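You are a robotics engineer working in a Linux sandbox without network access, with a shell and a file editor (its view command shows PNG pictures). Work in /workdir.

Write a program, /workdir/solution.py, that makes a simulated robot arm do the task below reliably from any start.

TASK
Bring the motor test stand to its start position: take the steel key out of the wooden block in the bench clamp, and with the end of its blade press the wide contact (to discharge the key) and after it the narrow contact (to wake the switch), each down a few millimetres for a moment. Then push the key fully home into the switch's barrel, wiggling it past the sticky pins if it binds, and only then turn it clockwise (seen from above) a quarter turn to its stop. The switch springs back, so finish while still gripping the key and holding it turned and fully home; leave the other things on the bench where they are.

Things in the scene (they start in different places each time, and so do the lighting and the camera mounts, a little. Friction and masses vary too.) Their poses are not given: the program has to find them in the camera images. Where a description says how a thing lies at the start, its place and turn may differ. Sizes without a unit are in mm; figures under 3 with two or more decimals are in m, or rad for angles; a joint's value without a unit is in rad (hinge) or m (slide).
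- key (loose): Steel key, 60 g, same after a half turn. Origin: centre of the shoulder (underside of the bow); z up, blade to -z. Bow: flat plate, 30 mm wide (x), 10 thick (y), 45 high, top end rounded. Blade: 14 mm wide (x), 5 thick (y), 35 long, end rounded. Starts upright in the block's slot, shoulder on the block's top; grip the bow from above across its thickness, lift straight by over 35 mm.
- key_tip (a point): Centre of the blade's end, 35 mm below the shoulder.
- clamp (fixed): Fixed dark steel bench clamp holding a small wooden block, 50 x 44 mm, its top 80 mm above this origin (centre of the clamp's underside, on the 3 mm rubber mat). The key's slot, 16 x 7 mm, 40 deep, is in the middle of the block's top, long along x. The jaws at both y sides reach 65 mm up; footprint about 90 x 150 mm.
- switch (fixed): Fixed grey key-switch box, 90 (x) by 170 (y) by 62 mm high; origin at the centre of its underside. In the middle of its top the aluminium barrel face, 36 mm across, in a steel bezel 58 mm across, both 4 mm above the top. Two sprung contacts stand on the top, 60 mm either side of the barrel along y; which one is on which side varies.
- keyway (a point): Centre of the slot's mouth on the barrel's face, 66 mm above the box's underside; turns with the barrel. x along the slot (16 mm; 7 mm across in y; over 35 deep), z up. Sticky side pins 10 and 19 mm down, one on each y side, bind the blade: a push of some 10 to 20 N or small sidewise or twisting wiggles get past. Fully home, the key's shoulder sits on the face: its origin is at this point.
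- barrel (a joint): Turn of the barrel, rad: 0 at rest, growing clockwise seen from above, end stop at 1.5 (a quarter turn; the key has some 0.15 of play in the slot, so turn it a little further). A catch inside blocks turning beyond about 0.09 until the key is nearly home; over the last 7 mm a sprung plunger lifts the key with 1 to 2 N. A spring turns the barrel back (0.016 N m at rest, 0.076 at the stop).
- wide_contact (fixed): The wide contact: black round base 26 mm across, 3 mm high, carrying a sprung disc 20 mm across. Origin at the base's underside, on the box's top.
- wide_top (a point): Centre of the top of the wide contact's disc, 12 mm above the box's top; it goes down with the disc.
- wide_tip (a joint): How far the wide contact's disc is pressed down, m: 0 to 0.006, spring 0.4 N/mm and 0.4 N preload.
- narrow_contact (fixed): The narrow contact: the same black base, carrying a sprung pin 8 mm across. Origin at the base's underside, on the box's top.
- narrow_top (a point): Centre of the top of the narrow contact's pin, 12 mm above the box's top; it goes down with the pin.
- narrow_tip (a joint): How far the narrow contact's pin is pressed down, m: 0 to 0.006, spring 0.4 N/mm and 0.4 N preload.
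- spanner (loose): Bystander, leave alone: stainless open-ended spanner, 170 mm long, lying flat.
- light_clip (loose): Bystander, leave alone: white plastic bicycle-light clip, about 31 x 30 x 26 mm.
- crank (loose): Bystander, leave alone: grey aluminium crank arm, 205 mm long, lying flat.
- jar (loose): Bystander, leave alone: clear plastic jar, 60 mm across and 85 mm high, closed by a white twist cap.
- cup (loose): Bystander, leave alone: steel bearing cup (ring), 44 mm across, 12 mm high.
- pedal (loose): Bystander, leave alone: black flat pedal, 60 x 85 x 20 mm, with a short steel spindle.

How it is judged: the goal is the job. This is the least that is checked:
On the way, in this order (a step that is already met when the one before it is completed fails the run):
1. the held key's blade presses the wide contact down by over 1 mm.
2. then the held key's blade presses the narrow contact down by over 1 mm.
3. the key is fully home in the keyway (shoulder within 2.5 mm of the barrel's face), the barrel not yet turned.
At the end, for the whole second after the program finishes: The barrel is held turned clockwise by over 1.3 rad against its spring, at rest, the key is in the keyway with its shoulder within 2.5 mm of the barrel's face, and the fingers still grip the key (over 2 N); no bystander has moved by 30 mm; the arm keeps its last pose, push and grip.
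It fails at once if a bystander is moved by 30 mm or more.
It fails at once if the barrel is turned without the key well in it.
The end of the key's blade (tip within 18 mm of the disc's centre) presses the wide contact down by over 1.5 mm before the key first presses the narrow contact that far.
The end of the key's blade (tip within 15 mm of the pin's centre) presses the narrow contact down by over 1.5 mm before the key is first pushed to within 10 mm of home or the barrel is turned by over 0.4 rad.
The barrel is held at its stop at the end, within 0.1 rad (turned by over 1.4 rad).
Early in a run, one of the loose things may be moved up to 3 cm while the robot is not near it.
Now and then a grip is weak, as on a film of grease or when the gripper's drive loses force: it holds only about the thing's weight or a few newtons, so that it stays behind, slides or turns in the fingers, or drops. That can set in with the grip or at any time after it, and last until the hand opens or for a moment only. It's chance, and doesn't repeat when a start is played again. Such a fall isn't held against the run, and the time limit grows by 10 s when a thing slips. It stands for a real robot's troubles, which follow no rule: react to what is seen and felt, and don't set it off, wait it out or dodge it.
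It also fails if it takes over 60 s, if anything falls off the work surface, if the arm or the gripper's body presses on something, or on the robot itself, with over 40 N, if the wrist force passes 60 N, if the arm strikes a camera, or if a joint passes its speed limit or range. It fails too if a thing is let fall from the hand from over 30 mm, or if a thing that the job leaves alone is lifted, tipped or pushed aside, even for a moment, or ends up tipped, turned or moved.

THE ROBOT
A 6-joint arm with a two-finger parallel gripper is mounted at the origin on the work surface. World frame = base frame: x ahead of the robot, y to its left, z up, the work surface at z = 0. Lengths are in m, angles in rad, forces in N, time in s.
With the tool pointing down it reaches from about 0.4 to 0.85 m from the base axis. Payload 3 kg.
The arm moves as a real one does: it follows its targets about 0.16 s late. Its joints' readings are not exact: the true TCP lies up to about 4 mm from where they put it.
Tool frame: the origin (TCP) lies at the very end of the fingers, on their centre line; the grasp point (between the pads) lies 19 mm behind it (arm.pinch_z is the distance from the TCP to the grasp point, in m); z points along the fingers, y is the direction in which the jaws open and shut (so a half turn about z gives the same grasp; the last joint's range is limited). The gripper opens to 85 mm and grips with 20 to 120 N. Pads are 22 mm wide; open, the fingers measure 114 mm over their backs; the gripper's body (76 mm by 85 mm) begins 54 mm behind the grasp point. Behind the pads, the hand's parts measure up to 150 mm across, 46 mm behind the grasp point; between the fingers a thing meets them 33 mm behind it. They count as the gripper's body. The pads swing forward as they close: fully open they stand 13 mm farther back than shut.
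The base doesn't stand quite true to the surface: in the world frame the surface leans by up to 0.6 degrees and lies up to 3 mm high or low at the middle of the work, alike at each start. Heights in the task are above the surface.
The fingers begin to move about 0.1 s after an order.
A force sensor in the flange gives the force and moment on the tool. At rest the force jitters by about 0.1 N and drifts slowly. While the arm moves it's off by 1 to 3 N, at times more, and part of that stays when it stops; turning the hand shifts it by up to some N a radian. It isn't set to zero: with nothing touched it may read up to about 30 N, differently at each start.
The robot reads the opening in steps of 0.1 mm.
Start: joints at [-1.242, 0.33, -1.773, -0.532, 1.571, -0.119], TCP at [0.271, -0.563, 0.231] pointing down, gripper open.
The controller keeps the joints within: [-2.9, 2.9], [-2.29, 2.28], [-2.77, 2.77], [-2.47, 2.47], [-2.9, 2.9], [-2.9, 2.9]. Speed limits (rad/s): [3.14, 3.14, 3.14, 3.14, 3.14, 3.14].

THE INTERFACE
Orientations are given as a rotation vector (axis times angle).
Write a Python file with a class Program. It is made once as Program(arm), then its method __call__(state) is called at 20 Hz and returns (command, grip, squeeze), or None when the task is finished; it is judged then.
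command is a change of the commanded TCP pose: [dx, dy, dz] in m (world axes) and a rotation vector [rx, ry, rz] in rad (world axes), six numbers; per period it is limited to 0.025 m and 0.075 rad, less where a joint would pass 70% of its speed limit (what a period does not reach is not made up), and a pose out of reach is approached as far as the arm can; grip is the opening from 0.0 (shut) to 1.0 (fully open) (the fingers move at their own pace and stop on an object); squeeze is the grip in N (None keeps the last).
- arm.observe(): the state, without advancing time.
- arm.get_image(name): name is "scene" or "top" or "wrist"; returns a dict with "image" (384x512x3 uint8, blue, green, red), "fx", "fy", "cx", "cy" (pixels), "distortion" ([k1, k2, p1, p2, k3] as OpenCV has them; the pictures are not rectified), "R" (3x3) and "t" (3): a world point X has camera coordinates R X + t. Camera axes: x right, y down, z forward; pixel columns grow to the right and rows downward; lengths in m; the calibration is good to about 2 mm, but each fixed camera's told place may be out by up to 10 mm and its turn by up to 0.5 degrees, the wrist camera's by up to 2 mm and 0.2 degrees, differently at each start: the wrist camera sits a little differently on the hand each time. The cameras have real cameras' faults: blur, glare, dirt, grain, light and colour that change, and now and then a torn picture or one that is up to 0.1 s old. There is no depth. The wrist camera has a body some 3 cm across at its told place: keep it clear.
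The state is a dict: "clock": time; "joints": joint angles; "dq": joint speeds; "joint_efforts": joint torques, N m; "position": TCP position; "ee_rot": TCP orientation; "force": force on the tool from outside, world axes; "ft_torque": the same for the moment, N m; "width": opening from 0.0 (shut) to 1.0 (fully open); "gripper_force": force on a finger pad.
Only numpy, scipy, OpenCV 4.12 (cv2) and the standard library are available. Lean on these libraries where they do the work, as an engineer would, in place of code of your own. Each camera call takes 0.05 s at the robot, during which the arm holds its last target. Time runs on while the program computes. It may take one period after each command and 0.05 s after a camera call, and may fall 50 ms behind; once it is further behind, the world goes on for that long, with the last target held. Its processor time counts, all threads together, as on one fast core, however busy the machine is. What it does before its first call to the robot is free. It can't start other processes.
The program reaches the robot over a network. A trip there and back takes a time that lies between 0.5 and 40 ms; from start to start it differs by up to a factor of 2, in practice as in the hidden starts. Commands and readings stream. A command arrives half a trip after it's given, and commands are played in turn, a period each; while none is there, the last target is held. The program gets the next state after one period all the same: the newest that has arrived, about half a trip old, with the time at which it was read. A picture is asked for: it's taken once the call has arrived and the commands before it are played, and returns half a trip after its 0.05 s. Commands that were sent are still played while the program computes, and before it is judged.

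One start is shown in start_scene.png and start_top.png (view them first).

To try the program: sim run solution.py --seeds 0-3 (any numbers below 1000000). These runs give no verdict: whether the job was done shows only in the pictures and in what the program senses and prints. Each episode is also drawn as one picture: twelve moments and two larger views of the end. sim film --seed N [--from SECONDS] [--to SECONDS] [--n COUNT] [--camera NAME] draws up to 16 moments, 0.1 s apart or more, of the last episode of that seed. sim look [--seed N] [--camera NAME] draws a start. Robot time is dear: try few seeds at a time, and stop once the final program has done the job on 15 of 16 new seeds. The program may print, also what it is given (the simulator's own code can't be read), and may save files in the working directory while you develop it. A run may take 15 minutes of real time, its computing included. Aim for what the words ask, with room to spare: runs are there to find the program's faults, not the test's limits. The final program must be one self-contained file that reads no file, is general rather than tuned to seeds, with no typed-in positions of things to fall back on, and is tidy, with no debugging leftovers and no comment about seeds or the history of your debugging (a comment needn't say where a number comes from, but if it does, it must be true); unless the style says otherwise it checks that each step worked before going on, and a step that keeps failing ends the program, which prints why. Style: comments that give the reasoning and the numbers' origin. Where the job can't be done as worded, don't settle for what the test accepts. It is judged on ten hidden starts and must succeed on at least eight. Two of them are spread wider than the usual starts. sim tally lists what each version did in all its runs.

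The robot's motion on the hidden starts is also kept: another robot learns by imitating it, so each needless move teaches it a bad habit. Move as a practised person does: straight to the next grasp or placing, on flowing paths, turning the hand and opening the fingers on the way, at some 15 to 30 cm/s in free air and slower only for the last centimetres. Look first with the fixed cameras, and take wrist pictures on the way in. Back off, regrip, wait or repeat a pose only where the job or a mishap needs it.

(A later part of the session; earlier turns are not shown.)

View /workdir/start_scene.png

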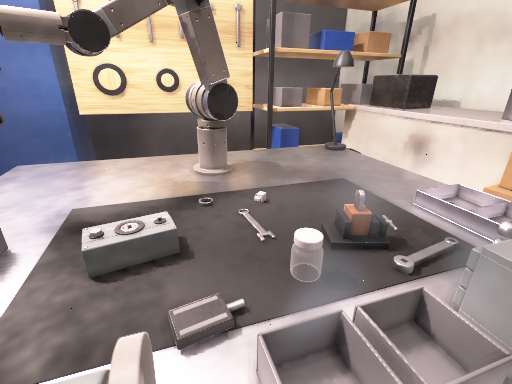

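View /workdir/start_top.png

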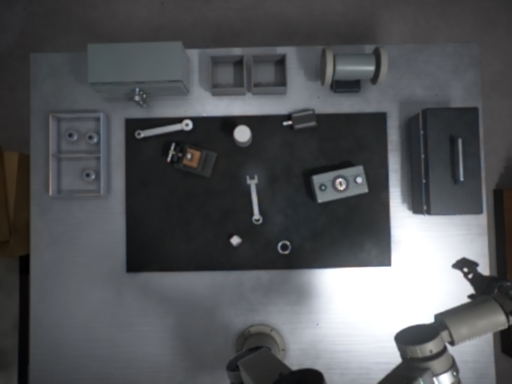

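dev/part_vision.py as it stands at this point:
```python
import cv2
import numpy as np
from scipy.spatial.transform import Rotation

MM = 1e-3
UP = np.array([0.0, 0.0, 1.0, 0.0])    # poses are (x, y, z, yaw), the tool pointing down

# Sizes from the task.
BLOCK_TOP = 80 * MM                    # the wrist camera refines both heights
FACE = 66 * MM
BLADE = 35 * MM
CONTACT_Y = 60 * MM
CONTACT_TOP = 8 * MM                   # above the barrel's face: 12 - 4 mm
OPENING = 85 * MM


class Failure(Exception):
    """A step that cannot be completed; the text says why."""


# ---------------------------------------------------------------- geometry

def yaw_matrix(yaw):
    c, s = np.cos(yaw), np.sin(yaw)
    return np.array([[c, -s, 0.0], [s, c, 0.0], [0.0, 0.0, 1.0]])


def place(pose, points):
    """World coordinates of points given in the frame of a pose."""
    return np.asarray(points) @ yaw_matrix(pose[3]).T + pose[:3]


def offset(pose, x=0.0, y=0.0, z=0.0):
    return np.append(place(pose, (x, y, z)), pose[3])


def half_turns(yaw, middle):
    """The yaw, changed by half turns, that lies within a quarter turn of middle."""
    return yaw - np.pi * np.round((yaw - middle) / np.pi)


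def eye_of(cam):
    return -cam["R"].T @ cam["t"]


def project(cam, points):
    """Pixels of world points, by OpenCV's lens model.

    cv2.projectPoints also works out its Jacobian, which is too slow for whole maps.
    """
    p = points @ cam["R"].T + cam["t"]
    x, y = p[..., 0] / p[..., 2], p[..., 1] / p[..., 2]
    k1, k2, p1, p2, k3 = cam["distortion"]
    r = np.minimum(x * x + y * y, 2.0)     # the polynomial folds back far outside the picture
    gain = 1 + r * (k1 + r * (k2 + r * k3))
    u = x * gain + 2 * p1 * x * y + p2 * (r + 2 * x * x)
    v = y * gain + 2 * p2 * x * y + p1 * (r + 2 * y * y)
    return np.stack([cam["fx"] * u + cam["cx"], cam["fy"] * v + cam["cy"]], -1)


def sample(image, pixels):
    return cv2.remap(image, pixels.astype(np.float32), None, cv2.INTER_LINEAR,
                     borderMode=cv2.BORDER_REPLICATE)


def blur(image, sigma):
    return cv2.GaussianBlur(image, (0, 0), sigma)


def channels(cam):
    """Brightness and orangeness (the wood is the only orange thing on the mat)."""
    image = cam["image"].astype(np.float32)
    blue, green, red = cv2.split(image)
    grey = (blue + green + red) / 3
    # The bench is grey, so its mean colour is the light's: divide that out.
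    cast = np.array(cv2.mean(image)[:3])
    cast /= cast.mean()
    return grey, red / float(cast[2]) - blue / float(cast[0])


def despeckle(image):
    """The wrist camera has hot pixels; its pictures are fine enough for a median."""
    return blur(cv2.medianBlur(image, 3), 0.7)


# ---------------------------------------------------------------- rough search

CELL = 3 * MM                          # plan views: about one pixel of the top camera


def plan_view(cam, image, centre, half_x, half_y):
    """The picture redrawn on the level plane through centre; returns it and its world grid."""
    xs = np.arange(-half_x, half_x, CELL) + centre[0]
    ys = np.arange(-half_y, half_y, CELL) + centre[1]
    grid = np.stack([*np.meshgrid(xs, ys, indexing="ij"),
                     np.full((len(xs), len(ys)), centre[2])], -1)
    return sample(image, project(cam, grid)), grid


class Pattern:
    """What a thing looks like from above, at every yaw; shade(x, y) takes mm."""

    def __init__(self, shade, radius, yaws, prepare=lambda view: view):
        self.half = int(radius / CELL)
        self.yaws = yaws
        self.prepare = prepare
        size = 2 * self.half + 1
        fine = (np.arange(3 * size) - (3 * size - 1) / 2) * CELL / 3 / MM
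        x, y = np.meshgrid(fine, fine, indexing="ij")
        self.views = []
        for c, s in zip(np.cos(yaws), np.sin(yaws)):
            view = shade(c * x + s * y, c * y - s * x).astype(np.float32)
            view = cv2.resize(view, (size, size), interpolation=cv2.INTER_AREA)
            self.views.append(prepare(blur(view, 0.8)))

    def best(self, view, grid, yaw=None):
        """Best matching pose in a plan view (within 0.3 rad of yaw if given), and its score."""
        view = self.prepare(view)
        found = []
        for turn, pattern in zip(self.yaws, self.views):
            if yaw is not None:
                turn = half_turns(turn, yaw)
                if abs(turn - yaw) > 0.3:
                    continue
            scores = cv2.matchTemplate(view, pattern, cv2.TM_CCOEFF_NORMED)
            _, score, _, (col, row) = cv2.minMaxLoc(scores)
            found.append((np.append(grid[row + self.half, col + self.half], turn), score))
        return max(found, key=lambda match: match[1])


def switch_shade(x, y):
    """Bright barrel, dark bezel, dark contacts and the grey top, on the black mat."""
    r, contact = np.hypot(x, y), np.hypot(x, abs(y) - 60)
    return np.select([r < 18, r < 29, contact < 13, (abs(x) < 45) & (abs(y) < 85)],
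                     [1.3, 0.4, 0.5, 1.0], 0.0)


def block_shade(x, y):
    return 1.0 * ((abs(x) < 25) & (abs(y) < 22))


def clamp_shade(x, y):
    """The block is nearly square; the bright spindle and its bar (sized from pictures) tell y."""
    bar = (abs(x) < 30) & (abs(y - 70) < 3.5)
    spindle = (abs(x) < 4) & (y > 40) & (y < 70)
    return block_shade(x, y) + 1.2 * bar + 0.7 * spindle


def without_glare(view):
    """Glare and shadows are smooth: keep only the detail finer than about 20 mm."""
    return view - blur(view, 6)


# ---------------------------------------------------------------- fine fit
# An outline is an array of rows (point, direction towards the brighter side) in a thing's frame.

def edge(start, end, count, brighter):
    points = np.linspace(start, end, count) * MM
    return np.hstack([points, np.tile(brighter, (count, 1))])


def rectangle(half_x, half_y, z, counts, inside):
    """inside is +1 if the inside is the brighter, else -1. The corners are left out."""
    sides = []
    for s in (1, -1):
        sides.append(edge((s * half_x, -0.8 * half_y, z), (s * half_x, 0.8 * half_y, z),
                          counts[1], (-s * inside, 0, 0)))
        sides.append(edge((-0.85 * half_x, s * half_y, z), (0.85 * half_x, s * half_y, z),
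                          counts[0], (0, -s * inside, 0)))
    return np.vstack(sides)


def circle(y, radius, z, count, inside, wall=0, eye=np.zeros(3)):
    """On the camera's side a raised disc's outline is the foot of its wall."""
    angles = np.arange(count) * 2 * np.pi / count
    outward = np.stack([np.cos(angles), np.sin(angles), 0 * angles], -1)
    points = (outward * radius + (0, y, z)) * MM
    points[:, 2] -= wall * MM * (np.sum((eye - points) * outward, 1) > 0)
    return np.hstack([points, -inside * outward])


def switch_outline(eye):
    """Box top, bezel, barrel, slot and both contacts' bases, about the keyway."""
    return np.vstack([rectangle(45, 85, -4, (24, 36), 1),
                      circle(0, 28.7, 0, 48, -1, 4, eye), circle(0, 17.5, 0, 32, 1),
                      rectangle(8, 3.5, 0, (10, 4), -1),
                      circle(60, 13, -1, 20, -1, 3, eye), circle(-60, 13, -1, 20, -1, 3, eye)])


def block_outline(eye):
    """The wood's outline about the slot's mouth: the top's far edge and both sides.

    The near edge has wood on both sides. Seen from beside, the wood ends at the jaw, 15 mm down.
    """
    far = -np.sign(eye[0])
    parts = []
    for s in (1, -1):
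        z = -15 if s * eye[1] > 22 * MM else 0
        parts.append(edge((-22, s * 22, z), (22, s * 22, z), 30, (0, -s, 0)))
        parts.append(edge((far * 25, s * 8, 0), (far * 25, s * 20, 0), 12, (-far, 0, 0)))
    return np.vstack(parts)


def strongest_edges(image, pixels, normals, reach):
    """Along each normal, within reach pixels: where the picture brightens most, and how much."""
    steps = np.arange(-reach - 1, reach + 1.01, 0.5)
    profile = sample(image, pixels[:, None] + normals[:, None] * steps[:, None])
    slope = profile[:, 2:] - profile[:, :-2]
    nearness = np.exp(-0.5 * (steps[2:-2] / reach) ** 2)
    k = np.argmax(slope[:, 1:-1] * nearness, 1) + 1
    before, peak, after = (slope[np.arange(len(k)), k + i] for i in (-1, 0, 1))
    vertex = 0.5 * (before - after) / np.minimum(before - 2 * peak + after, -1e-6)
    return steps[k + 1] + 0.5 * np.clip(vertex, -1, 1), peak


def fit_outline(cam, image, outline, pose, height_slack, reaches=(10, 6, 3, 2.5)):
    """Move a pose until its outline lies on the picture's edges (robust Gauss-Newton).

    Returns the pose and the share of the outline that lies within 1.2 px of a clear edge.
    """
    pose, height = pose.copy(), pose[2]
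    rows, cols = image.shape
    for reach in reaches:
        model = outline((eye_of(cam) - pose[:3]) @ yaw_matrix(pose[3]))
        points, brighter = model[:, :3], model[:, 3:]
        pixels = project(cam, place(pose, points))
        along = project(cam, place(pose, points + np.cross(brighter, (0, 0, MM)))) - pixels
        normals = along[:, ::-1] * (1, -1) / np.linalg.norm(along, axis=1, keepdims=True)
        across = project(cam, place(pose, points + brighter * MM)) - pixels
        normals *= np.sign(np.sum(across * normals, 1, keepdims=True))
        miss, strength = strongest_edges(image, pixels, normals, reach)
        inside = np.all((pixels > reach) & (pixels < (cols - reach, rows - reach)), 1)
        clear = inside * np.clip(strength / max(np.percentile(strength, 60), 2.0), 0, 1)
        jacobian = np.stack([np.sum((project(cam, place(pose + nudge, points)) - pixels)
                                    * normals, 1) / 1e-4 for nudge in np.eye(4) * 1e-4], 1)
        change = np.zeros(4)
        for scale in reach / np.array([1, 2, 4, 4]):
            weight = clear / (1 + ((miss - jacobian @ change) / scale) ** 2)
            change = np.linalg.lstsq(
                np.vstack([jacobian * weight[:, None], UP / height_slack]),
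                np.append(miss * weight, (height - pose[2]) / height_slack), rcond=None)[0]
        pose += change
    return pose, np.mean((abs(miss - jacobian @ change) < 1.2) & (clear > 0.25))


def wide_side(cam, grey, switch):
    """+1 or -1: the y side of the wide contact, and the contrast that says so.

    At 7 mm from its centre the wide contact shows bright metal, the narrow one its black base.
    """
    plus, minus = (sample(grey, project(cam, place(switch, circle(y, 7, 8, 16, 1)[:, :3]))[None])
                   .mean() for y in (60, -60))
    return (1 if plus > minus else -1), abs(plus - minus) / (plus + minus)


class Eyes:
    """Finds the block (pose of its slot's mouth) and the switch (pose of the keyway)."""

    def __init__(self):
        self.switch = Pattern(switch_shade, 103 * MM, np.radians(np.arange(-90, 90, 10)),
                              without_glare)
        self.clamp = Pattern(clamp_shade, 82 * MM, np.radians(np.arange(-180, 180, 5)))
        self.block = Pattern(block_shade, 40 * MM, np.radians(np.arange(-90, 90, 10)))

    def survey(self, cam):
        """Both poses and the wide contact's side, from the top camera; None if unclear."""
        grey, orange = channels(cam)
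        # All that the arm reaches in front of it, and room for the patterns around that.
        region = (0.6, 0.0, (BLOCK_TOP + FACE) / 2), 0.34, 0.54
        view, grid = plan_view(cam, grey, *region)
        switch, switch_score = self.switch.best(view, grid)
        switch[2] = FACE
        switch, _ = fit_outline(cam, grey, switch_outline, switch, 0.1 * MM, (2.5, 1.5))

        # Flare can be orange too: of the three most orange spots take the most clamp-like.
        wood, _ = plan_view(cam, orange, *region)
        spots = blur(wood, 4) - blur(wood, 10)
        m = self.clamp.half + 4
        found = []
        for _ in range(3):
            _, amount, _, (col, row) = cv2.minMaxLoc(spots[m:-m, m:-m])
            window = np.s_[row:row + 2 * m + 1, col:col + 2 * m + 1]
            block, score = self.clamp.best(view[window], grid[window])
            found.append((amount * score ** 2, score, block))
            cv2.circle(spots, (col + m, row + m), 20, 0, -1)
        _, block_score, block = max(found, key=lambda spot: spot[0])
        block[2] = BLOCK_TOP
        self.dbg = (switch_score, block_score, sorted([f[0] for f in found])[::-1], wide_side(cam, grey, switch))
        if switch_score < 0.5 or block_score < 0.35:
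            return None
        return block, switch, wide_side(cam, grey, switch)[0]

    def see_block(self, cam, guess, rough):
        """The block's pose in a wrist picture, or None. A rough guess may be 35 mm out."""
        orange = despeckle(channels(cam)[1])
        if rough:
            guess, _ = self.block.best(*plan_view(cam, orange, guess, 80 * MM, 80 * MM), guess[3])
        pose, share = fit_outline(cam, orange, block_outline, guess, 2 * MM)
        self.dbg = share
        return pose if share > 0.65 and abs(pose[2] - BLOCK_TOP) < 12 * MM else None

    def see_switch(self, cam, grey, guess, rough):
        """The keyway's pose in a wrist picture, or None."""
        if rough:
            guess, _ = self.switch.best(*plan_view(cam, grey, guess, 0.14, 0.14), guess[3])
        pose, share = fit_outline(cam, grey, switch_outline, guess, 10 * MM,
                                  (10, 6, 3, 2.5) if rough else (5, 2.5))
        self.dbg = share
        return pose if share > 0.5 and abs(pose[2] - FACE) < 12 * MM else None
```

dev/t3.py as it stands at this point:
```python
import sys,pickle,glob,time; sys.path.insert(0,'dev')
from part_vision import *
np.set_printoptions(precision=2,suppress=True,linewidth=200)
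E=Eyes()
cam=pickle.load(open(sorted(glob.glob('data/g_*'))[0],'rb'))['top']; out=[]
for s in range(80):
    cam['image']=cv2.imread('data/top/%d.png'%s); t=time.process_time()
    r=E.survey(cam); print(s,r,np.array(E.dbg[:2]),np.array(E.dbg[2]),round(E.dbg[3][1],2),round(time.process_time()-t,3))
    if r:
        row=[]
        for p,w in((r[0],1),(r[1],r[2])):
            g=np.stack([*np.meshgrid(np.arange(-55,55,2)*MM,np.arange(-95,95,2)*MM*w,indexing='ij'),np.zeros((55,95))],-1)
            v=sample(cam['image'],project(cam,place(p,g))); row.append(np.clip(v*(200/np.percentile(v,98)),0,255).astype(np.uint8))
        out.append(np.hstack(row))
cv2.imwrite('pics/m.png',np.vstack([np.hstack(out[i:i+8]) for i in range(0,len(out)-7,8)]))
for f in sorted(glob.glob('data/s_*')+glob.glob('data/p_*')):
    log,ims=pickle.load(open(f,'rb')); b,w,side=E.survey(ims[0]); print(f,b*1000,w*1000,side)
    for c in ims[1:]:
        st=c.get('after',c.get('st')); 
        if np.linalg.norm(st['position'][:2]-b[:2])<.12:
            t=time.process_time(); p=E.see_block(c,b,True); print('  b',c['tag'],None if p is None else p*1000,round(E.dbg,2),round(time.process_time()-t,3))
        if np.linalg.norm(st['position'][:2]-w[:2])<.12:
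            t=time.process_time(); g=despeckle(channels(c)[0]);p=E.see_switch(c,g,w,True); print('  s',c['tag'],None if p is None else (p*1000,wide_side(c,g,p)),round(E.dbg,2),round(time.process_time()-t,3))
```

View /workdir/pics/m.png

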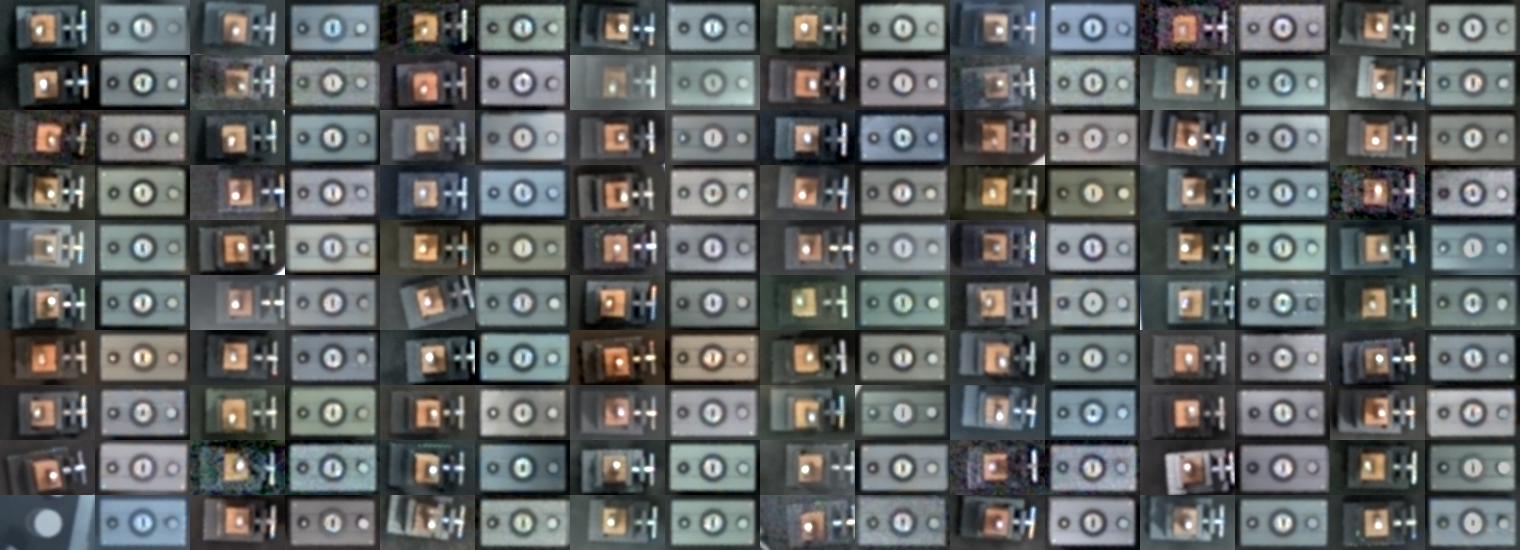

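```bash
cd /workdir; cat > dev/t4.py <<'E'
import sys,pickle,glob,time; sys.path.insert(0,'dev')
from part_vision import *
log,ims=pickle.load(open('data/s_1799214801726.pkl','rb'))
b=np.array([.6311,-.1356,.080,-.323]); rows=[]
for i in (8,11,15,17):
    c=ims[i]; row=[]
    for z in (-.030,-.040,-.050):
        g=np.stack([*np.meshgrid(np.arange(-50,50,.4)*MM,np.arange(-30,100,.4)*MM,indexing='ij'),np.full((250,325),z)],-1)
        v=sample(c['image'],project(c,place(b,g)))
        for k in (0,25,50,70): cv2.line(v,(int((k+30)/.4),0),(int((k+30)/.4),250),(0,255,0),1)
        row.append(v)
    Y,Z=np.meshgrid(np.arange(-50,50,.4)*MM,np.arange(20,-80,-.4)*MM)
    v=sample(c['image'],project(c,place(b,np.stack([0*Y+.025,Y,Z],-1))))
    for k in range(0,80,10): cv2.line(v,(0,int((k+20)/.4)),(40,int((k+20)/.4)),(0,255,0),1)
    rows.append(np.hstack(row+[v]))
cv2.imwrite('pics/m.png',np.vstack(rows))
E
python3 dev/t4.py
```

View /workdir/pics/m.png

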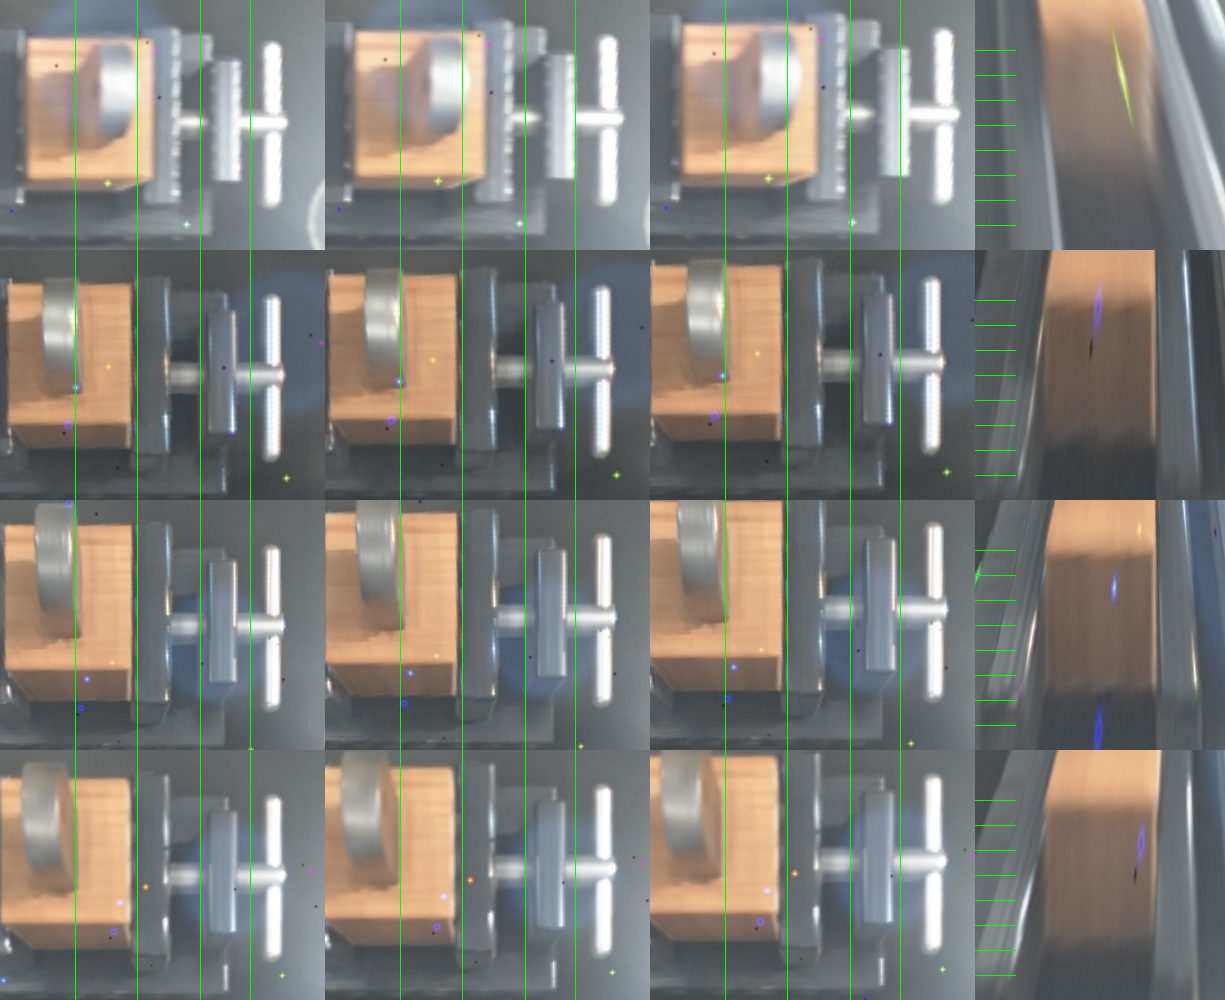

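```bash
cd /workdir; python3 - <<'E'
s=open('dev/part_vision.py').read()
a=s.index('def channels'); b=s.index('def despeckle')
s=s[:a]+'''def brightness(cam):
    return cv2.cvtColor(cam["image"], cv2.COLOR_BGR2GRAY).astype(np.float32)


def orangeness(cam):
    """Red less blue: the wooden block is the only orange thing on the mat."""
    return cam["image"][..., 2].astype(np.float32) - cam["image"][..., 0]


def without_cast(orange, grey):
    """Take off the light's tint: nearly all the bench is grey, at every level of brightness."""
    level = (grey / 16).astype(np.intp)
    tint = np.bincount(level.ravel(), orange.ravel()) / np.maximum(np.bincount(level.ravel()), 1)
    return orange - np.interp(grey / 16 - 0.5, np.arange(len(tint)), tint).astype(np.float32)


'''+s[b:]
a=s.index('class Pattern'); b=s.index('# ---------------------------------------------------------------- fine fit')
s=s[:a]+'''def without_glare(view):
    """Glare and shadows are smooth: keep only the detail finer than about 20 mm."""
    return view - blur(view, 6)


def draw_switch(yaw):
    """Plan view of the switch: bright barrel, dark bezel and contacts, grey top, black mat."""
    size = 69                              # cells; holds the box at any yaw
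    fine = (np.arange(3 * size) - (3 * size - 1) / 2) * CELL / 3 / MM
    x, y = np.tensordot(yaw_matrix(-yaw)[:2, :2], np.meshgrid(fine, fine, indexing="ij"), 1)
    r, contact = np.hypot(x, y), np.hypot(x, abs(y) - 60)
    view = np.select([r < 18, r < 29, contact < 13, (abs(x) < 45) & (abs(y) < 85)],
                     [1.3, 0.4, 0.5, 1.0], 0.0).astype(np.float32)
    return without_glare(blur(cv2.resize(view, (size, size), interpolation=cv2.INTER_AREA), 0.8))


def match_switch(view, grid, patterns):
    """Pose and score of the best of the (yaw, pattern) pairs in a plan view."""
    view = without_glare(view)
    found = []
    for yaw, pattern in patterns:
        _, score, _, (col, row) = cv2.minMaxLoc(
            cv2.matchTemplate(view, pattern, cv2.TM_CCOEFF_NORMED))
        half = len(pattern) // 2
        found.append((np.append(grid[row + half, col + half], yaw), score))
    return max(found, key=lambda match: match[1])


def clamp_yaw(cam, grey, centre):
    """Yaw of the clamp about a block's centre, and the contrast (grey levels) that says so.

    The block is too nearly square to tell, so this looks for the spindle's bright cross bar.
    Measured in pictures, that is 66 mm long, 79 mm out along y and 30 mm below the block's top.
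    """
    yaws = np.radians(np.arange(-180, 180, 3))
    x, y = np.meshgrid(np.linspace(-28, 28, 12), np.arange(63, 96, 2.0))
    points = np.stack([x, y, np.full_like(x, -30)], -1).reshape(-1, 3) * MM
    seen = sample(grey, project(cam, np.array([place(np.append(centre, a), points) for a in yaws])))
    seen = seen.reshape(len(yaws), *x.shape)
    ridge = seen[:, 4:-4] - np.maximum(seen[:, :-8], seen[:, 8:])
    # Both arms of the bar must show.
    score = np.minimum(ridge[..., :6].mean(2), ridge[..., 6:].mean(2)).max(1)
    return yaws[np.argmax(score)], score.max()


def match_block(cam, orange, guess):
    """The pose near the guess at which the wood's silhouette best matches a wrist picture."""
    view, grid = plan_view(cam, orange, guess, 90 * MM, 90 * MM)
    eye, half = eye_of(cam), 16
    found = []
    for yaw in guess[3] + np.radians(np.arange(-20, 21, 10)):
        pose = np.append(guess[:3], yaw)
        pattern = np.zeros((2 * half + 1, 2 * half + 1), np.uint8)
        # The part above the jaws, and the two end faces, which show all the way down.
        for xs, depth in (((-25, 25), JAW_DEPTH), ((25,), BLOCK_DEPTH), ((-25,), BLOCK_DEPTH)):
            corners = place(pose, np.array([(x, y, z) for x in xs for y in (-22, 22)
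                                            for z in (0, -depth)]) * MM)
            on_plane = eye + (corners - eye) * ((pose[2] - eye[2]) / (corners[:, 2:] - eye[2]))
            cells = (on_plane - pose[:3])[:, 1::-1] / CELL + half
            cv2.fillConvexPoly(pattern, cv2.convexHull(np.int32(cells * 16)), 255, cv2.LINE_AA, 4)
        _, score, _, (col, row) = cv2.minMaxLoc(
            cv2.matchTemplate(view, pattern.astype(np.float32), cv2.TM_CCOEFF_NORMED))
        found.append((np.append(grid[row + half, col + half], yaw), score))
    return max(found, key=lambda match: match[1])[0]


'''+s[b:]
s=s.replace('''OPENING = 85 * MM
''','''OPENING = 85 * MM
JAW_DEPTH = 15                         # mm from the block's top down to the jaws
BLOCK_DEPTH = 55                       # mm from its top to its underside, measured in pictures
''')
a=s.index('def block_outline'); b=s.index('def strongest_edges')
s=s[:a]+'''def block_outline(eye):
    """The wood's silhouette about the slot's mouth; the key hides the middle of the ends."""
    parts = []
    for s in (1, -1):
        z = -JAW_DEPTH if s * eye[1] > 22 * MM else 0
        parts.append(edge((-22, s * 22, z), (22, s * 22, z), 30, (0, -s, 0)))
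        z = -BLOCK_DEPTH if s * eye[0] > 25 * MM else 0
        for side in (1, -1):
            parts.append(edge((s * 25, side * 8, z), (s * 25, side * 19, z), 10, (-s, 0, 0)))
    return np.vstack(parts)


'''+s[b:]
a=s.index('class Eyes')
s=s[:a]+'''class Eyes:
    """Finds the block (pose of its slot's mouth) and the switch (pose of the keyway)."""

    def __init__(self):
        self.patterns = [(yaw, draw_switch(yaw)) for yaw in np.radians(np.arange(-90, 90, 10))]

    def survey(self, cam):
        """Block, switch and the wide contact's side, from the top camera; None if unclear."""
        grey = brightness(cam)
        # All that the arm reaches in front of it, and room for the switch's pattern around that.
        area = 0.34, 0.54
        switch, score = match_switch(*plan_view(cam, grey, (0.6, 0, FACE), *area), self.patterns)
        switch, _ = fit_outline(cam, grey, switch_outline, switch, 0.1 * MM, (2.5, 1.5))

        # Flare can be orange too: of the three most orange spots, favour the one with a spindle.
        wood, grid = plan_view(cam, without_cast(orangeness(cam), grey), (0.6, 0, BLOCK_TOP), *area)
        spots = blur(wood, 4) - blur(wood, 10)
        found = []
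        for _ in range(3):
            _, amount, _, (col, row) = cv2.minMaxLoc(spots)
            yaw, bar = clamp_yaw(cam, grey, grid[row, col])
            found.append((amount * np.clip(bar, 1, 15), np.append(grid[row, col], yaw)))
            cv2.circle(spots, (col, row), 20, 0, -1)
            self.dbg2.append((round(amount,1),round(float(bar),1)))
        evidence, block = max(found, key=lambda spot: spot[0])
        self.dbg = (score, evidence)
        if score < 0.5 or evidence < 30:
            return None
        return block, switch, wide_side(cam, grey, switch)[0]

    def see_block(self, cam, guess):
        """The block's pose in a wrist picture, or None. The guess may be 40 mm out."""
        orange = despeckle(orangeness(cam))
        pose, share = fit_outline(cam, orange, block_outline, match_block(cam, orange, guess),
                                  2 * MM, (6, 4, 3, 2.5))
        self.dbg = share
        return pose if share > 0.6 and abs(pose[2] - BLOCK_TOP) < 12 * MM else None

    def see_switch(self, cam, grey, guess, rough):
        """The keyway's pose in a wrist picture, or None. A rough guess may be 35 mm out."""
        reaches = (5, 2.5)
        if rough:
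            near = [(half_turns(yaw, guess[3]), pattern) for yaw, pattern in self.patterns
                    if abs(half_turns(yaw, guess[3]) - guess[3]) < 0.3]
            guess, _ = match_switch(*plan_view(cam, grey, guess, 0.14, 0.14), near)
            reaches = (10, 6, 3, 2.5)
        pose, share = fit_outline(cam, grey, switch_outline, guess, 10 * MM, reaches)
        self.dbg = share
        return pose if share > 0.5 and abs(pose[2] - FACE) < 12 * MM else None
'''
open('dev/part_vision.py','w').write(s)
s=open('dev/t3.py').read()
s=s.replace("r=E.survey(cam); print(s,r,np.array(E.dbg[:2]),np.array(E.dbg[2]),round(E.dbg[3][1],2),","E.dbg2=[];r=E.survey(cam); print(s,r[0],np.array(E.dbg),E.dbg2,").replace('see_block(c,b,True)','see_block(c,b)').replace("<.12:\n            t=time.process_time(); g","<0:\n            t=time.process_time(); g")
open('dev/t3.py','w').write(s)
E
python3 dev/t3.py
```

View /workdir/pics/m.png

```text
0 [ 0.49 -0.21  0.08 -0.37] [  0.81 301.3 ] [(20.1, 35.4), (11.8, 3.6), (8.7, 1.6)] 0.054
1 [0.6  0.11 0.08 0.52] [  0.8  459.53] [(30.6, 57.7), (7.9, 6.4), (7.8, 0.3)] 0.049
2 [ 0.63 -0.12  0.08 -0.42] [  0.87 373.82] [(24.9, 58.5), (9.9, 2.5), (7.3, 1.9)] 0.05
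3 [0.48 0.2  0.08 0.1 ] [  0.9 391.4] [(26.1, 37.7), (5.8, 1.9), (5.4, 0.1)] 0.048
4 [ 0.48 -0.11  0.08 -0.26] [  0.86 303.05] [(20.2, 30.0), (7.4, 0.5), (7.1, -0.1)] 0.046
5 [0.6  0.15 0.08 0.05] [  0.85 358.13] [(23.9, 25.2), (15.4, 1.4), (9.5, 1.9)] 0.049
6 [ 0.6  -0.13  0.08  0.37] [  0.92 296.61] [(19.8, 34.8), (7.3, -0.1), (7.2, 2.2)] 0.048
7 [ 0.58  0.08  0.08 -0.58] [  0.88 415.35] [(27.7, 56.6), (8.8, -0.2), (7.1, -0.4)] 0.048
8 [ 0.55 -0.1   0.08  0.1 ] [  0.83 254.84] [(17.0, 35.4), (10.0, 2.5), (5.8, 1.6)] 0.047
9 [0.49 0.28 0.08 0.58] [  0.76 390.31] [(26.0, 81.3), (15.4, 1.5), (12.8, 2.3)] 0.049
10 [ 0.69 -0.1   0.08  0.  ] [  0.74 418.3 ] [(27.9, 33.2), (11.5, 1.2), (9.0, -0.1)] 0.048
11 [ 0.56 -0.3   0.08 -1.05] [  0.83 227.47] [(15.2, 48.7), (11.0, 0.3), (10.7, -0.1)] 0.048
12 [0.49 0.27 0.08 0.26] [  0.83 433.98] [(28.9, 27.6), (15.3, 9.6), (8.1, 1.4)] 0.049
13 [ 0.5   0.17  0.08 -0.26] [  0.89 235.42] [(15.7, 91.9), (7.7, 0.9), (6.8, 2.5)] 0.049
14 [ 0.58  0.08  0.08 -0.05] [  0.9  453.15] [(30.2, 53.2), (14.2, 0.1), (7.5, 0.6)] 0.049
15 [ 0.59 -0.23  0.08 -0.31] [  0.88 317.53] [(21.2, 87.7), (15.2, 0.8), (15.1, 12.9)] 0.049
16 [0.57 0.19 0.08 0.16] [  0.87 468.28] [(31.2, 52.8), (12.3, 0.5), (8.1, 1.6)] 0.051
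17 [ 0.6  -0.16  0.08 -0.1 ] [  0.83 328.67] [(21.9, 37.7), (12.9, 15.6), (12.0, 0.5)] 0.051
18 [ 0.59  0.13  0.08 -0.68] [  0.87 683.54] [(45.6, 101.8), (12.9, 1.5), (8.0, 14.1)] 0.054
19 [ 0.59  0.19  0.08 -0.47] [  0.86 421.53] [(28.1, 75.8), (13.3, 0.0), (9.2, 0.7)] 0.051
20 [ 0.51  0.05  0.08 -0.42] [  0.8  278.52] [(18.6, 56.4), (7.1, 0.2), (6.6, 0.5)] 0.049
21 [ 0.7  -0.12  0.08 -0.63] [  0.86 548.44] [(36.6, 114.2), (13.1, 1.2), (9.8, 1.5)] 0.053
22 [0.6  0.23 0.08 0.16] [  0.88 398.94] [(26.6, 49.2), (8.8, 2.9), (7.3, 4.9)] 0.048
23 [ 0.57 -0.07  0.08 -0.37] [  0.65 387.83] [(25.9, 40.2), (11.4, 0.0), (9.9, 1.4)] 0.05
24 [0.49 0.22 0.08 0.42] [  0.85 285.68] [(19.0, 54.5), (7.9, 0.0), (7.0, 0.4)] 0.05
25 [ 0.55 -0.29  0.08 -0.05] [  0.83 414.96] [(27.7, 57.1), (9.4, 18.4), (7.7, 4.9)] 0.052
Traceback (most recent call last):
  File "/workdir/dev/t3.py", line 8, in <module>
    E.dbg2=[];r=E.survey(cam); print(s,r[0],np.array(E.dbg),E.dbg2,round(time.process_time()-t,3))
                                       ~^^^
TypeError: 'NoneType' object is not subscriptable
```

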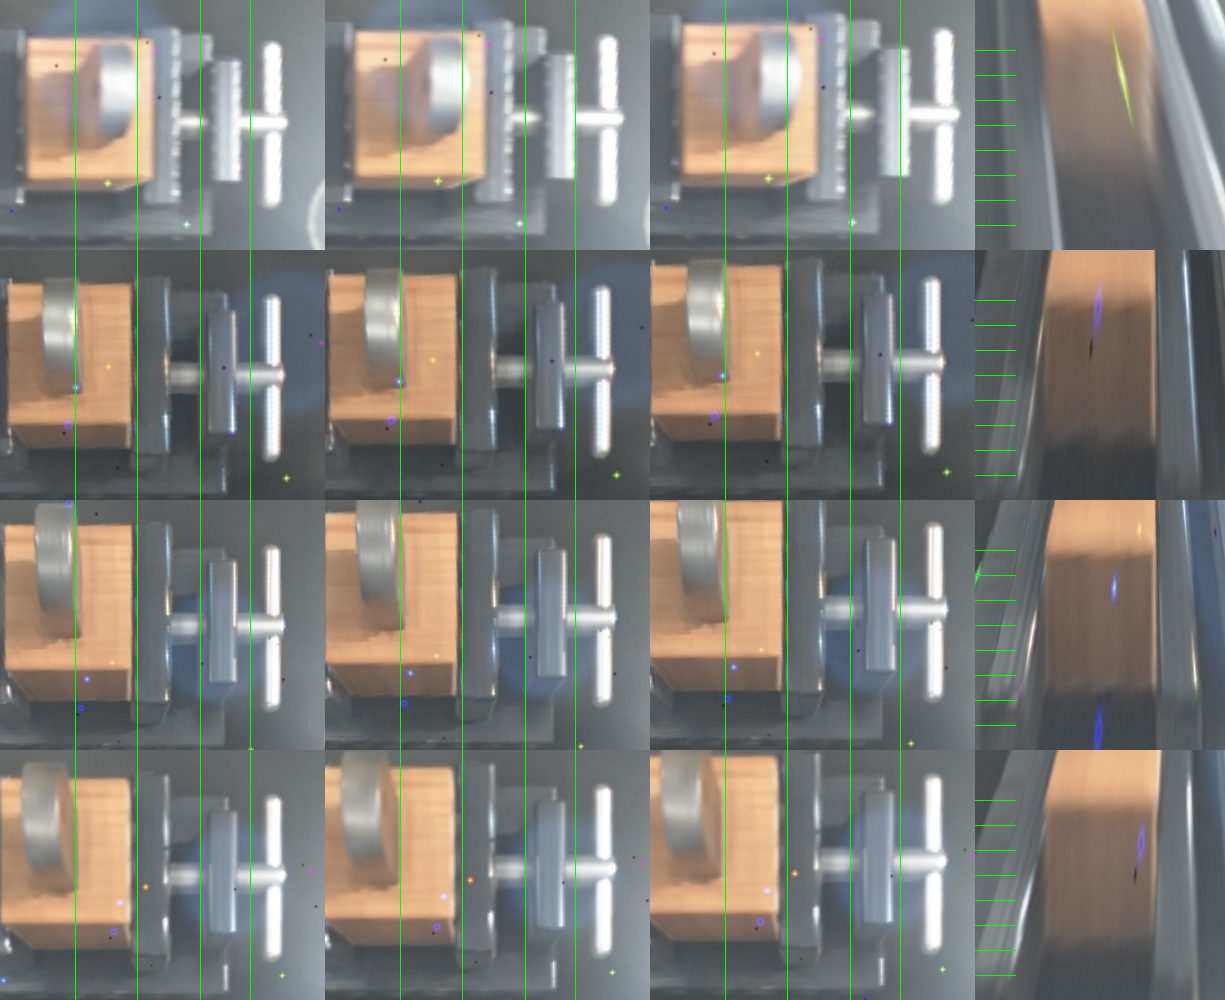

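```bash
cd /workdir; cat > dev/t5.py <<'E'
import sys,pickle,glob,time; sys.path.insert(0,'dev')
from part_vision import *
cam=pickle.load(open(sorted(glob.glob('data/g_*'))[0],'rb'))['top']; out=[]
for s in (26,72,15,30):
    cam['image']=cv2.imread('data/top/%d.png'%s); g=brightness(cam)
    B,G,R=cv2.split(blur(cam['image'].astype(np.float32),1))
    row=[plan_view(cam,cam['image'],(.6,0,.08),.34,.54)[0]]
    for o in (without_cast(orangeness(cam),g),(R-B)/(R+B+30)*200,orangeness(cam)):
        v=plan_view(cam,o,(.6,0,.08),.34,.54)[0]; v=blur(v,4)-blur(v,10)
        row.append(cv2.cvtColor(np.clip(v*8,0,255).astype(np.uint8),cv2.COLOR_GRAY2BGR))
    out.append(np.hstack(row))
cv2.imwrite('pics/m.png',np.vstack(out))
E
python3 dev/t5.py
```

View /workdir/pics/m.png

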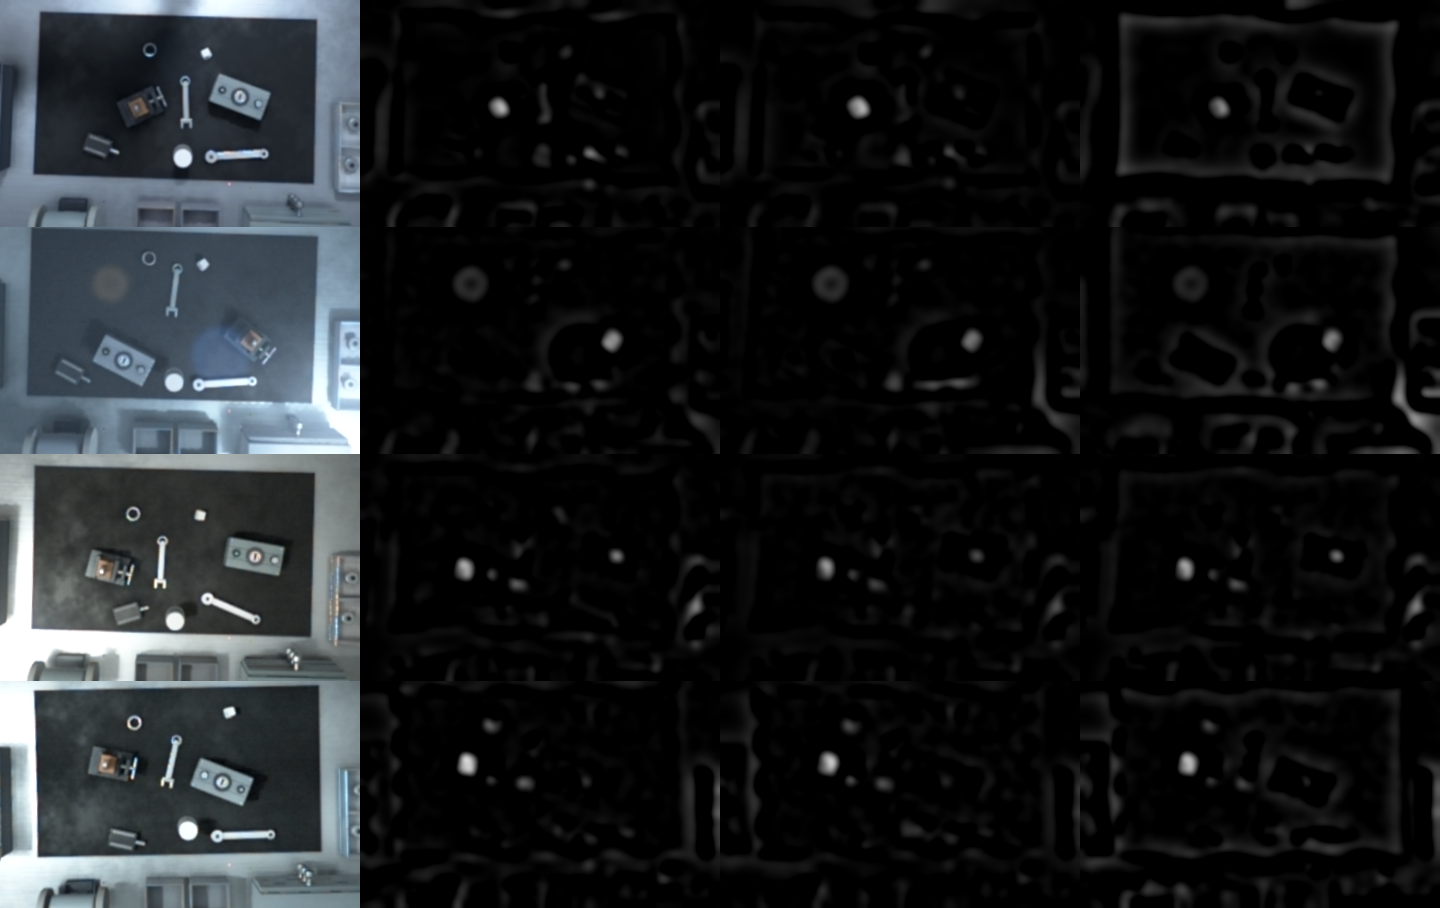

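```bash
cd /workdir; sed -i 's/print(s,r\[0\],/print(s,r and r[0],/' dev/t3.py; python3 dev/t3.py | tail -n +26
```

```text
25 [ 0.55 -0.29  0.08 -0.05] [  0.83 414.96] [(27.7, 57.1), (9.4, 18.4), (7.7, 4.9)] 0.049
26 None [ 0.91 22.4 ] [(22.4, 0.1), (14.5, 0.6), (7.2, 0.2)] 0.049
27 [ 0.67  0.28  0.08 -0.47] [  0.89 496.  ] [(33.1, 57.7), (9.4, 0.4), (8.0, 4.2)] 0.047
28 [ 0.62 -0.18  0.08 -0.05] [  0.77 391.54] [(26.1, 56.6), (7.0, 0.1), (6.9, 0.0)] 0.047
29 [ 0.61 -0.1   0.08  0.37] [  0.73 377.59] [(25.2, 34.1), (10.1, 8.9), (9.4, 0.0)] 0.048
30 [ 0.5  -0.22  0.08 -0.16] [  0.9  401.96] [(26.8, 112.0), (11.7, 7.4), (11.4, 1.8)] 0.049
31 [0.47 0.15 0.08 0.16] [  0.89 159.9 ] [(10.7, 34.9), (8.1, 0.9), (5.3, 1.0)] 0.049
32 [0.59 0.2  0.08 0.  ] [  0.92 198.89] [(13.3, 42.4), (4.7, -0.3), (4.4, 1.0)] 0.047
33 [ 0.65  0.15  0.08 -0.58] [  0.88 389.61] [(26.0, 39.4), (8.1, 1.8), (6.7, -0.0)] 0.047
34 [ 0.49 -0.13  0.08 -0.1 ] [  0.9  446.27] [(29.8, 52.0), (13.2, 5.0), (10.6, 0.2)] 0.049
35 [0.52 0.06 0.08 0.58] [  0.83 287.41] [(19.2, 42.4), (8.8, 0.4), (6.7, 1.9)] 0.048
36 [ 0.54 -0.17  0.08  0.21] [  0.66 475.42] [(31.7, 32.7), (9.8, -0.7), (8.2, 15.5)] 0.048
37 [0.47 0.08 0.08 0.26] [  0.83 301.45] [(20.1, 102.7), (7.3, 0.3), (6.2, 4.6)] 0.048
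38 [ 0.51 -0.29  0.08  0.21] [  0.78 458.05] [(30.5, 40.8), (14.0, 1.5), (9.6, 1.9)] 0.048
39 [ 0.51  0.26  0.08 -0.05] [  0.72 454.75] [(30.3, 86.1), (12.5, 3.9), (8.1, 3.1)] 0.047
40 [ 0.56  0.17  0.08 -0.84] [  0.86 290.04] [(19.3, 33.6), (9.9, 0.0), (8.4, 11.0)] 0.049
41 [ 0.6  -0.24  0.08  0.37] [  0.82 339.04] [(22.6, 43.0), (12.3, 0.8), (9.9, -0.8)] 0.049
42 [ 0.5  -0.11  0.08  0.31] [  0.75 360.12] [(24.0, 34.7), (10.8, 4.7), (9.0, 0.1)] 0.048
43 [ 0.56 -0.2   0.08  0.05] [  0.81 348.75] [(23.2, 34.4), (9.2, 0.5), (7.4, 1.4)] 0.047
44 [ 0.51 -0.25  0.08  0.58] [  0.83 316.2 ] [(21.1, 15.0), (9.4, 0.9), (8.1, 1.3)] 0.049
45 [ 0.56 -0.23  0.08  0.58] [  0.81 647.87] [(43.2, 111.7), (8.6, 0.8), (7.4, -0.3)] 0.048
46 [0.81 0.15 0.08 1.15] [ 0.87 81.03] [(19.9, -0.1), (7.8, 0.4), (7.6, 10.6)] 0.047
47 [ 0.6  -0.13  0.08 -0.26] [  0.68 340.02] [(22.7, 75.1), (9.5, 0.1), (6.1, -0.1)] 0.049
48 [ 0.59 -0.08  0.08  0.73] [  0.77 380.24] [(25.3, 49.1), (10.4, 0.0), (9.2, 9.1)] 0.048
49 [ 0.5  -0.14  0.08  0.42] [  0.87 431.81] [(28.8, 40.5), (10.0, 0.2), (5.4, 12.6)] 0.049
50 [ 0.51 -0.19  0.08  0.31] [  0.84 231.82] [(15.5, 35.5), (6.6, 4.5), (6.1, 2.5)] 0.05
51 [ 0.65  0.06  0.08 -0.52] [  0.89 293.28] [(19.6, 15.1), (6.0, 0.4), (5.4, 0.0)] 0.047
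52 [ 0.56  0.17  0.08 -0.84] [  0.86 412.8 ] [(27.5, 62.0), (13.8, -0.2), (9.3, 1.4)] 0.048
53 [0.52 0.32 0.08 0.68] [  0.9  446.96] [(29.8, 49.5), (11.0, 0.8), (9.5, -0.9)] 0.047
54 [ 0.64  0.07  0.08 -0.58] [  0.9  577.22] [(38.5, 62.3), (7.6, -0.4), (7.3, 0.0)] 0.048
55 [ 0.53  0.12  0.08 -0.26] [  0.81 214.84] [(14.3, 41.6), (7.8, 7.8), (6.1, 2.4)] 0.049
56 [ 0.56 -0.29  0.08  0.16] [  0.85 441.18] [(29.4, 48.1), (7.6, 0.2), (7.5, 0.5)] 0.048
57 [ 0.64 -0.19  0.08 -0.37] [  0.7  384.95] [(25.7, 38.0), (9.4, 1.3), (8.4, 0.6)] 0.049
58 [0.51 0.24 0.08 0.05] [  0.86 461.92] [(30.8, 59.1), (7.4, 0.6), (7.0, 0.6)] 0.048
59 [ 0.48  0.18  0.08 -0.16] [  0.85 341.75] [(22.8, 30.3), (7.8, 0.4), (7.6, 2.7)] 0.048
60 [0.68 0.2  0.08 0.05] [  0.68 313.76] [(20.9, 46.3), (9.7, -0.4), (7.6, -0.1)] 0.05
61 [0.62 0.14 0.08 0.05] [  0.78 397.81] [(26.5, 52.6), (8.8, 1.3), (8.0, 8.3)] 0.049
62 [ 0.54  0.24  0.08 -0.42] [  0.9  466.16] [(31.1, 47.7), (8.7, 0.1), (7.2, 1.2)] 0.047
63 [ 0.58  0.24  0.08 -0.26] [  0.89 446.22] [(29.7, 52.2), (12.8, 0.0), (12.4, 2.0)] 0.05
64 [ 0.65  0.2   0.08 -0.1 ] [  0.88 501.31] [(33.4, 33.2), (9.2, 0.9), (6.2, 0.9)] 0.049
65 [ 0.54  0.2   0.08 -0.63] [  0.88 405.86] [(27.1, 53.7), (24.8, 2.4), (14.4, 1.1)] 0.05
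66 [0.54 0.27 0.08 0.31] [  0.79 445.04] [(29.7, 42.5), (9.2, 0.3), (9.2, 13.7)] 0.051
67 [ 0.45  0.13  0.08 -0.63] [  0.92 300.34] [(20.0, 44.2), (6.3, 0.3), (6.1, 0.4)] 0.051
68 [ 0.67 -0.24  0.08  0.42] [  0.88 306.38] [(20.4, 24.5), (8.6, 1.1), (7.2, 13.8)] 0.05
69 [ 0.58 -0.14  0.08  0.47] [  0.71 362.86] [(24.2, 91.5), (15.5, 0.5), (13.2, 12.6)] 0.051
70 [ 0.46 -0.24  0.08  0.42] [  0.9  298.66] [(19.9, 69.8), (11.2, 2.4), (6.9, 4.5)] 0.049
71 [ 0.59 -0.26  0.08  0.42] [  0.83 413.51] [(27.6, 55.5), (8.3, -0.0), (7.4, 13.6)] 0.05
72 [ 0.61  0.21  0.08 -0.63] [  0.88 270.87] [(18.1, 44.4), (7.7, 1.8), (7.3, 0.3)] 0.05
73 [0.47 0.08 0.08 0.21] [  0.83 379.34] [(25.3, 78.5), (10.1, 0.3), (7.2, 4.9)] 0.051
74 [0.58 0.29 0.08 0.21] [  0.84 304.61] [(20.3, 65.8), (8.9, 1.2), (7.1, 10.4)] 0.052
75 [ 0.6  -0.17  0.08  0.58] [  0.72 337.67] [(22.5, 43.2), (9.1, -0.1), (6.8, 4.4)] 0.052
76 [ 0.69 -0.19  0.08  0.31] [  0.78 325.9 ] [(22.0, 14.8), (6.4, 0.2), (5.6, 0.9)] 0.05
77 [0.61 0.15 0.08 0.05] [  0.82 381.88] [(25.5, 75.0), (11.0, 0.7), (9.0, 2.9)] 0.055
78 [0.52 0.19 0.08 0.58] [  0.9  337.64] [(22.5, 56.0), (12.3, 15.3), (7.1, 0.5)] 0.051
79 [ 0.52  0.05  0.08 -0.58] [  0.85 467.7 ] [(31.2, 40.4), (12.7, 6.8), (10.0, 20.8)] 0.051
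data/p_43777.pkl [443.   228.    80.   104.72] [ 608.98 -277.79   66.   -340.75] -1
  b reach [436.84 234.53  83.29  80.43] 0.76 0.01
  b reach [437.9  234.15  84.51  80.57] 0.94 0.009
  b reach [437.73 234.13  83.22  72.42] 0.99 0.008
  b close None 0.59 0.008
  b lift [437.22 234.1   83.27  73.24] 0.8 0.008
data/p_63200.pkl [ 632.   -120.     80.   -366.52] [ 557.66  143.44   66.   -448.17] 1
  b reach [ 631.69 -135.6    83.05 -321.9 ] 0.98 0.008
  b reach [ 631.6  -135.76   82.65 -326.07] 0.86 0.008
  b reach [ 631.73 -135.67   81.9  -318.49] 1.0 0.008
  b close [ 631.18 -135.43   82.21 -322.15] 0.62 0.008
  b lift [ 631.55 -135.83   82.94 -321.67] 0.95 0.008
data/s_1799214801167.pkl [590.  126.   80.  523.6] [ 480.02 -244.03   66.    -94.39] 1
  b mv [610.03 112.86  83.25 546.43] 0.97 0.007
  b mv [610.73 112.34  82.08 549.65] 0.8 0.007
  b mv [611.08 112.08  82.49 546.86] 0.96 0.007
  b k22 [610.97 112.45  81.92 534.36] 0.64 0.007
  b mv [611.12 112.33  82.37 543.03] 0.83 0.007
  b mv [611.35 112.12  82.67 540.66] 0.9 0.007
  b mv [611.66 112.37  83.84 545.19] 0.77 0.006
  b k15 [611.91 112.74  84.02 533.25] 0.89 0.006
  b mv [611.96 112.75  84.36 549.11] 0.93 0.006
  b mv [611.67 112.55  85.07 550.8 ] 0.87 0.006
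  b mv [610.18 112.55  83.07 544.05] 0.89 0.007
data/s_1799214801695.pkl [443.   228.    80.   104.72] [ 608.98 -277.79   66.   -340.75] -1
  b mv None 0.59 0.009
  b mv [436.81 234.39  84.24  62.07] 0.97 0.008
  b mv [436.8  234.57  83.18  79.78] 0.78 0.007
  b k22 [436.53 234.28  81.96  64.46] 0.94 0.006
  b mv [437.14 234.3   83.83  71.92] 0.95 0.007
  b mv [436.82 234.39  82.94  69.46] 0.93 0.008
  b mv [437.63 233.97  84.46  85.69] 0.97 0.007
  b k15 [436.97 234.22  82.82  89.16] 0.87 0.007
  b mv [437.   234.2   83.38  78.89] 0.89 0.007
  b mv [436.55 234.72  82.97  70.51] 0.78 0.009
data/s_1799214801726.pkl [ 632.   -120.     80.   -366.52] [ 557.66  143.44   66.   -448.17] 1
  b mv [ 630.02 -134.5    80.98 -318.63] 0.99 0.01
  b mv [ 630.85 -135.17   81.45 -325.73] 0.97 0.008
  b mv [ 631.2  -135.6    82.09 -319.56] 0.97 0.009
  b k22 [ 631.18 -135.7    81.62 -323.45] 0.99 0.008
  b mv [ 631.2  -135.68   81.62 -324.78] 0.99 0.007
  b mv [ 631.52 -135.64   82.14 -319.48] 0.98 0.007
  b mv [ 631.6  -135.66   82.19 -323.47] 0.98 0.007
  b k15 [ 631.78 -135.55   82.37 -324.39] 0.91 0.007
  b mv [ 631.67 -135.56   82.28 -324.3 ] 0.97 0.007
  b mv [ 631.98 -135.45   82.62 -323.95] 0.95 0.008
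  b mv [ 632.3  -134.2    82.19 -332.57] 0.7 0.007
```

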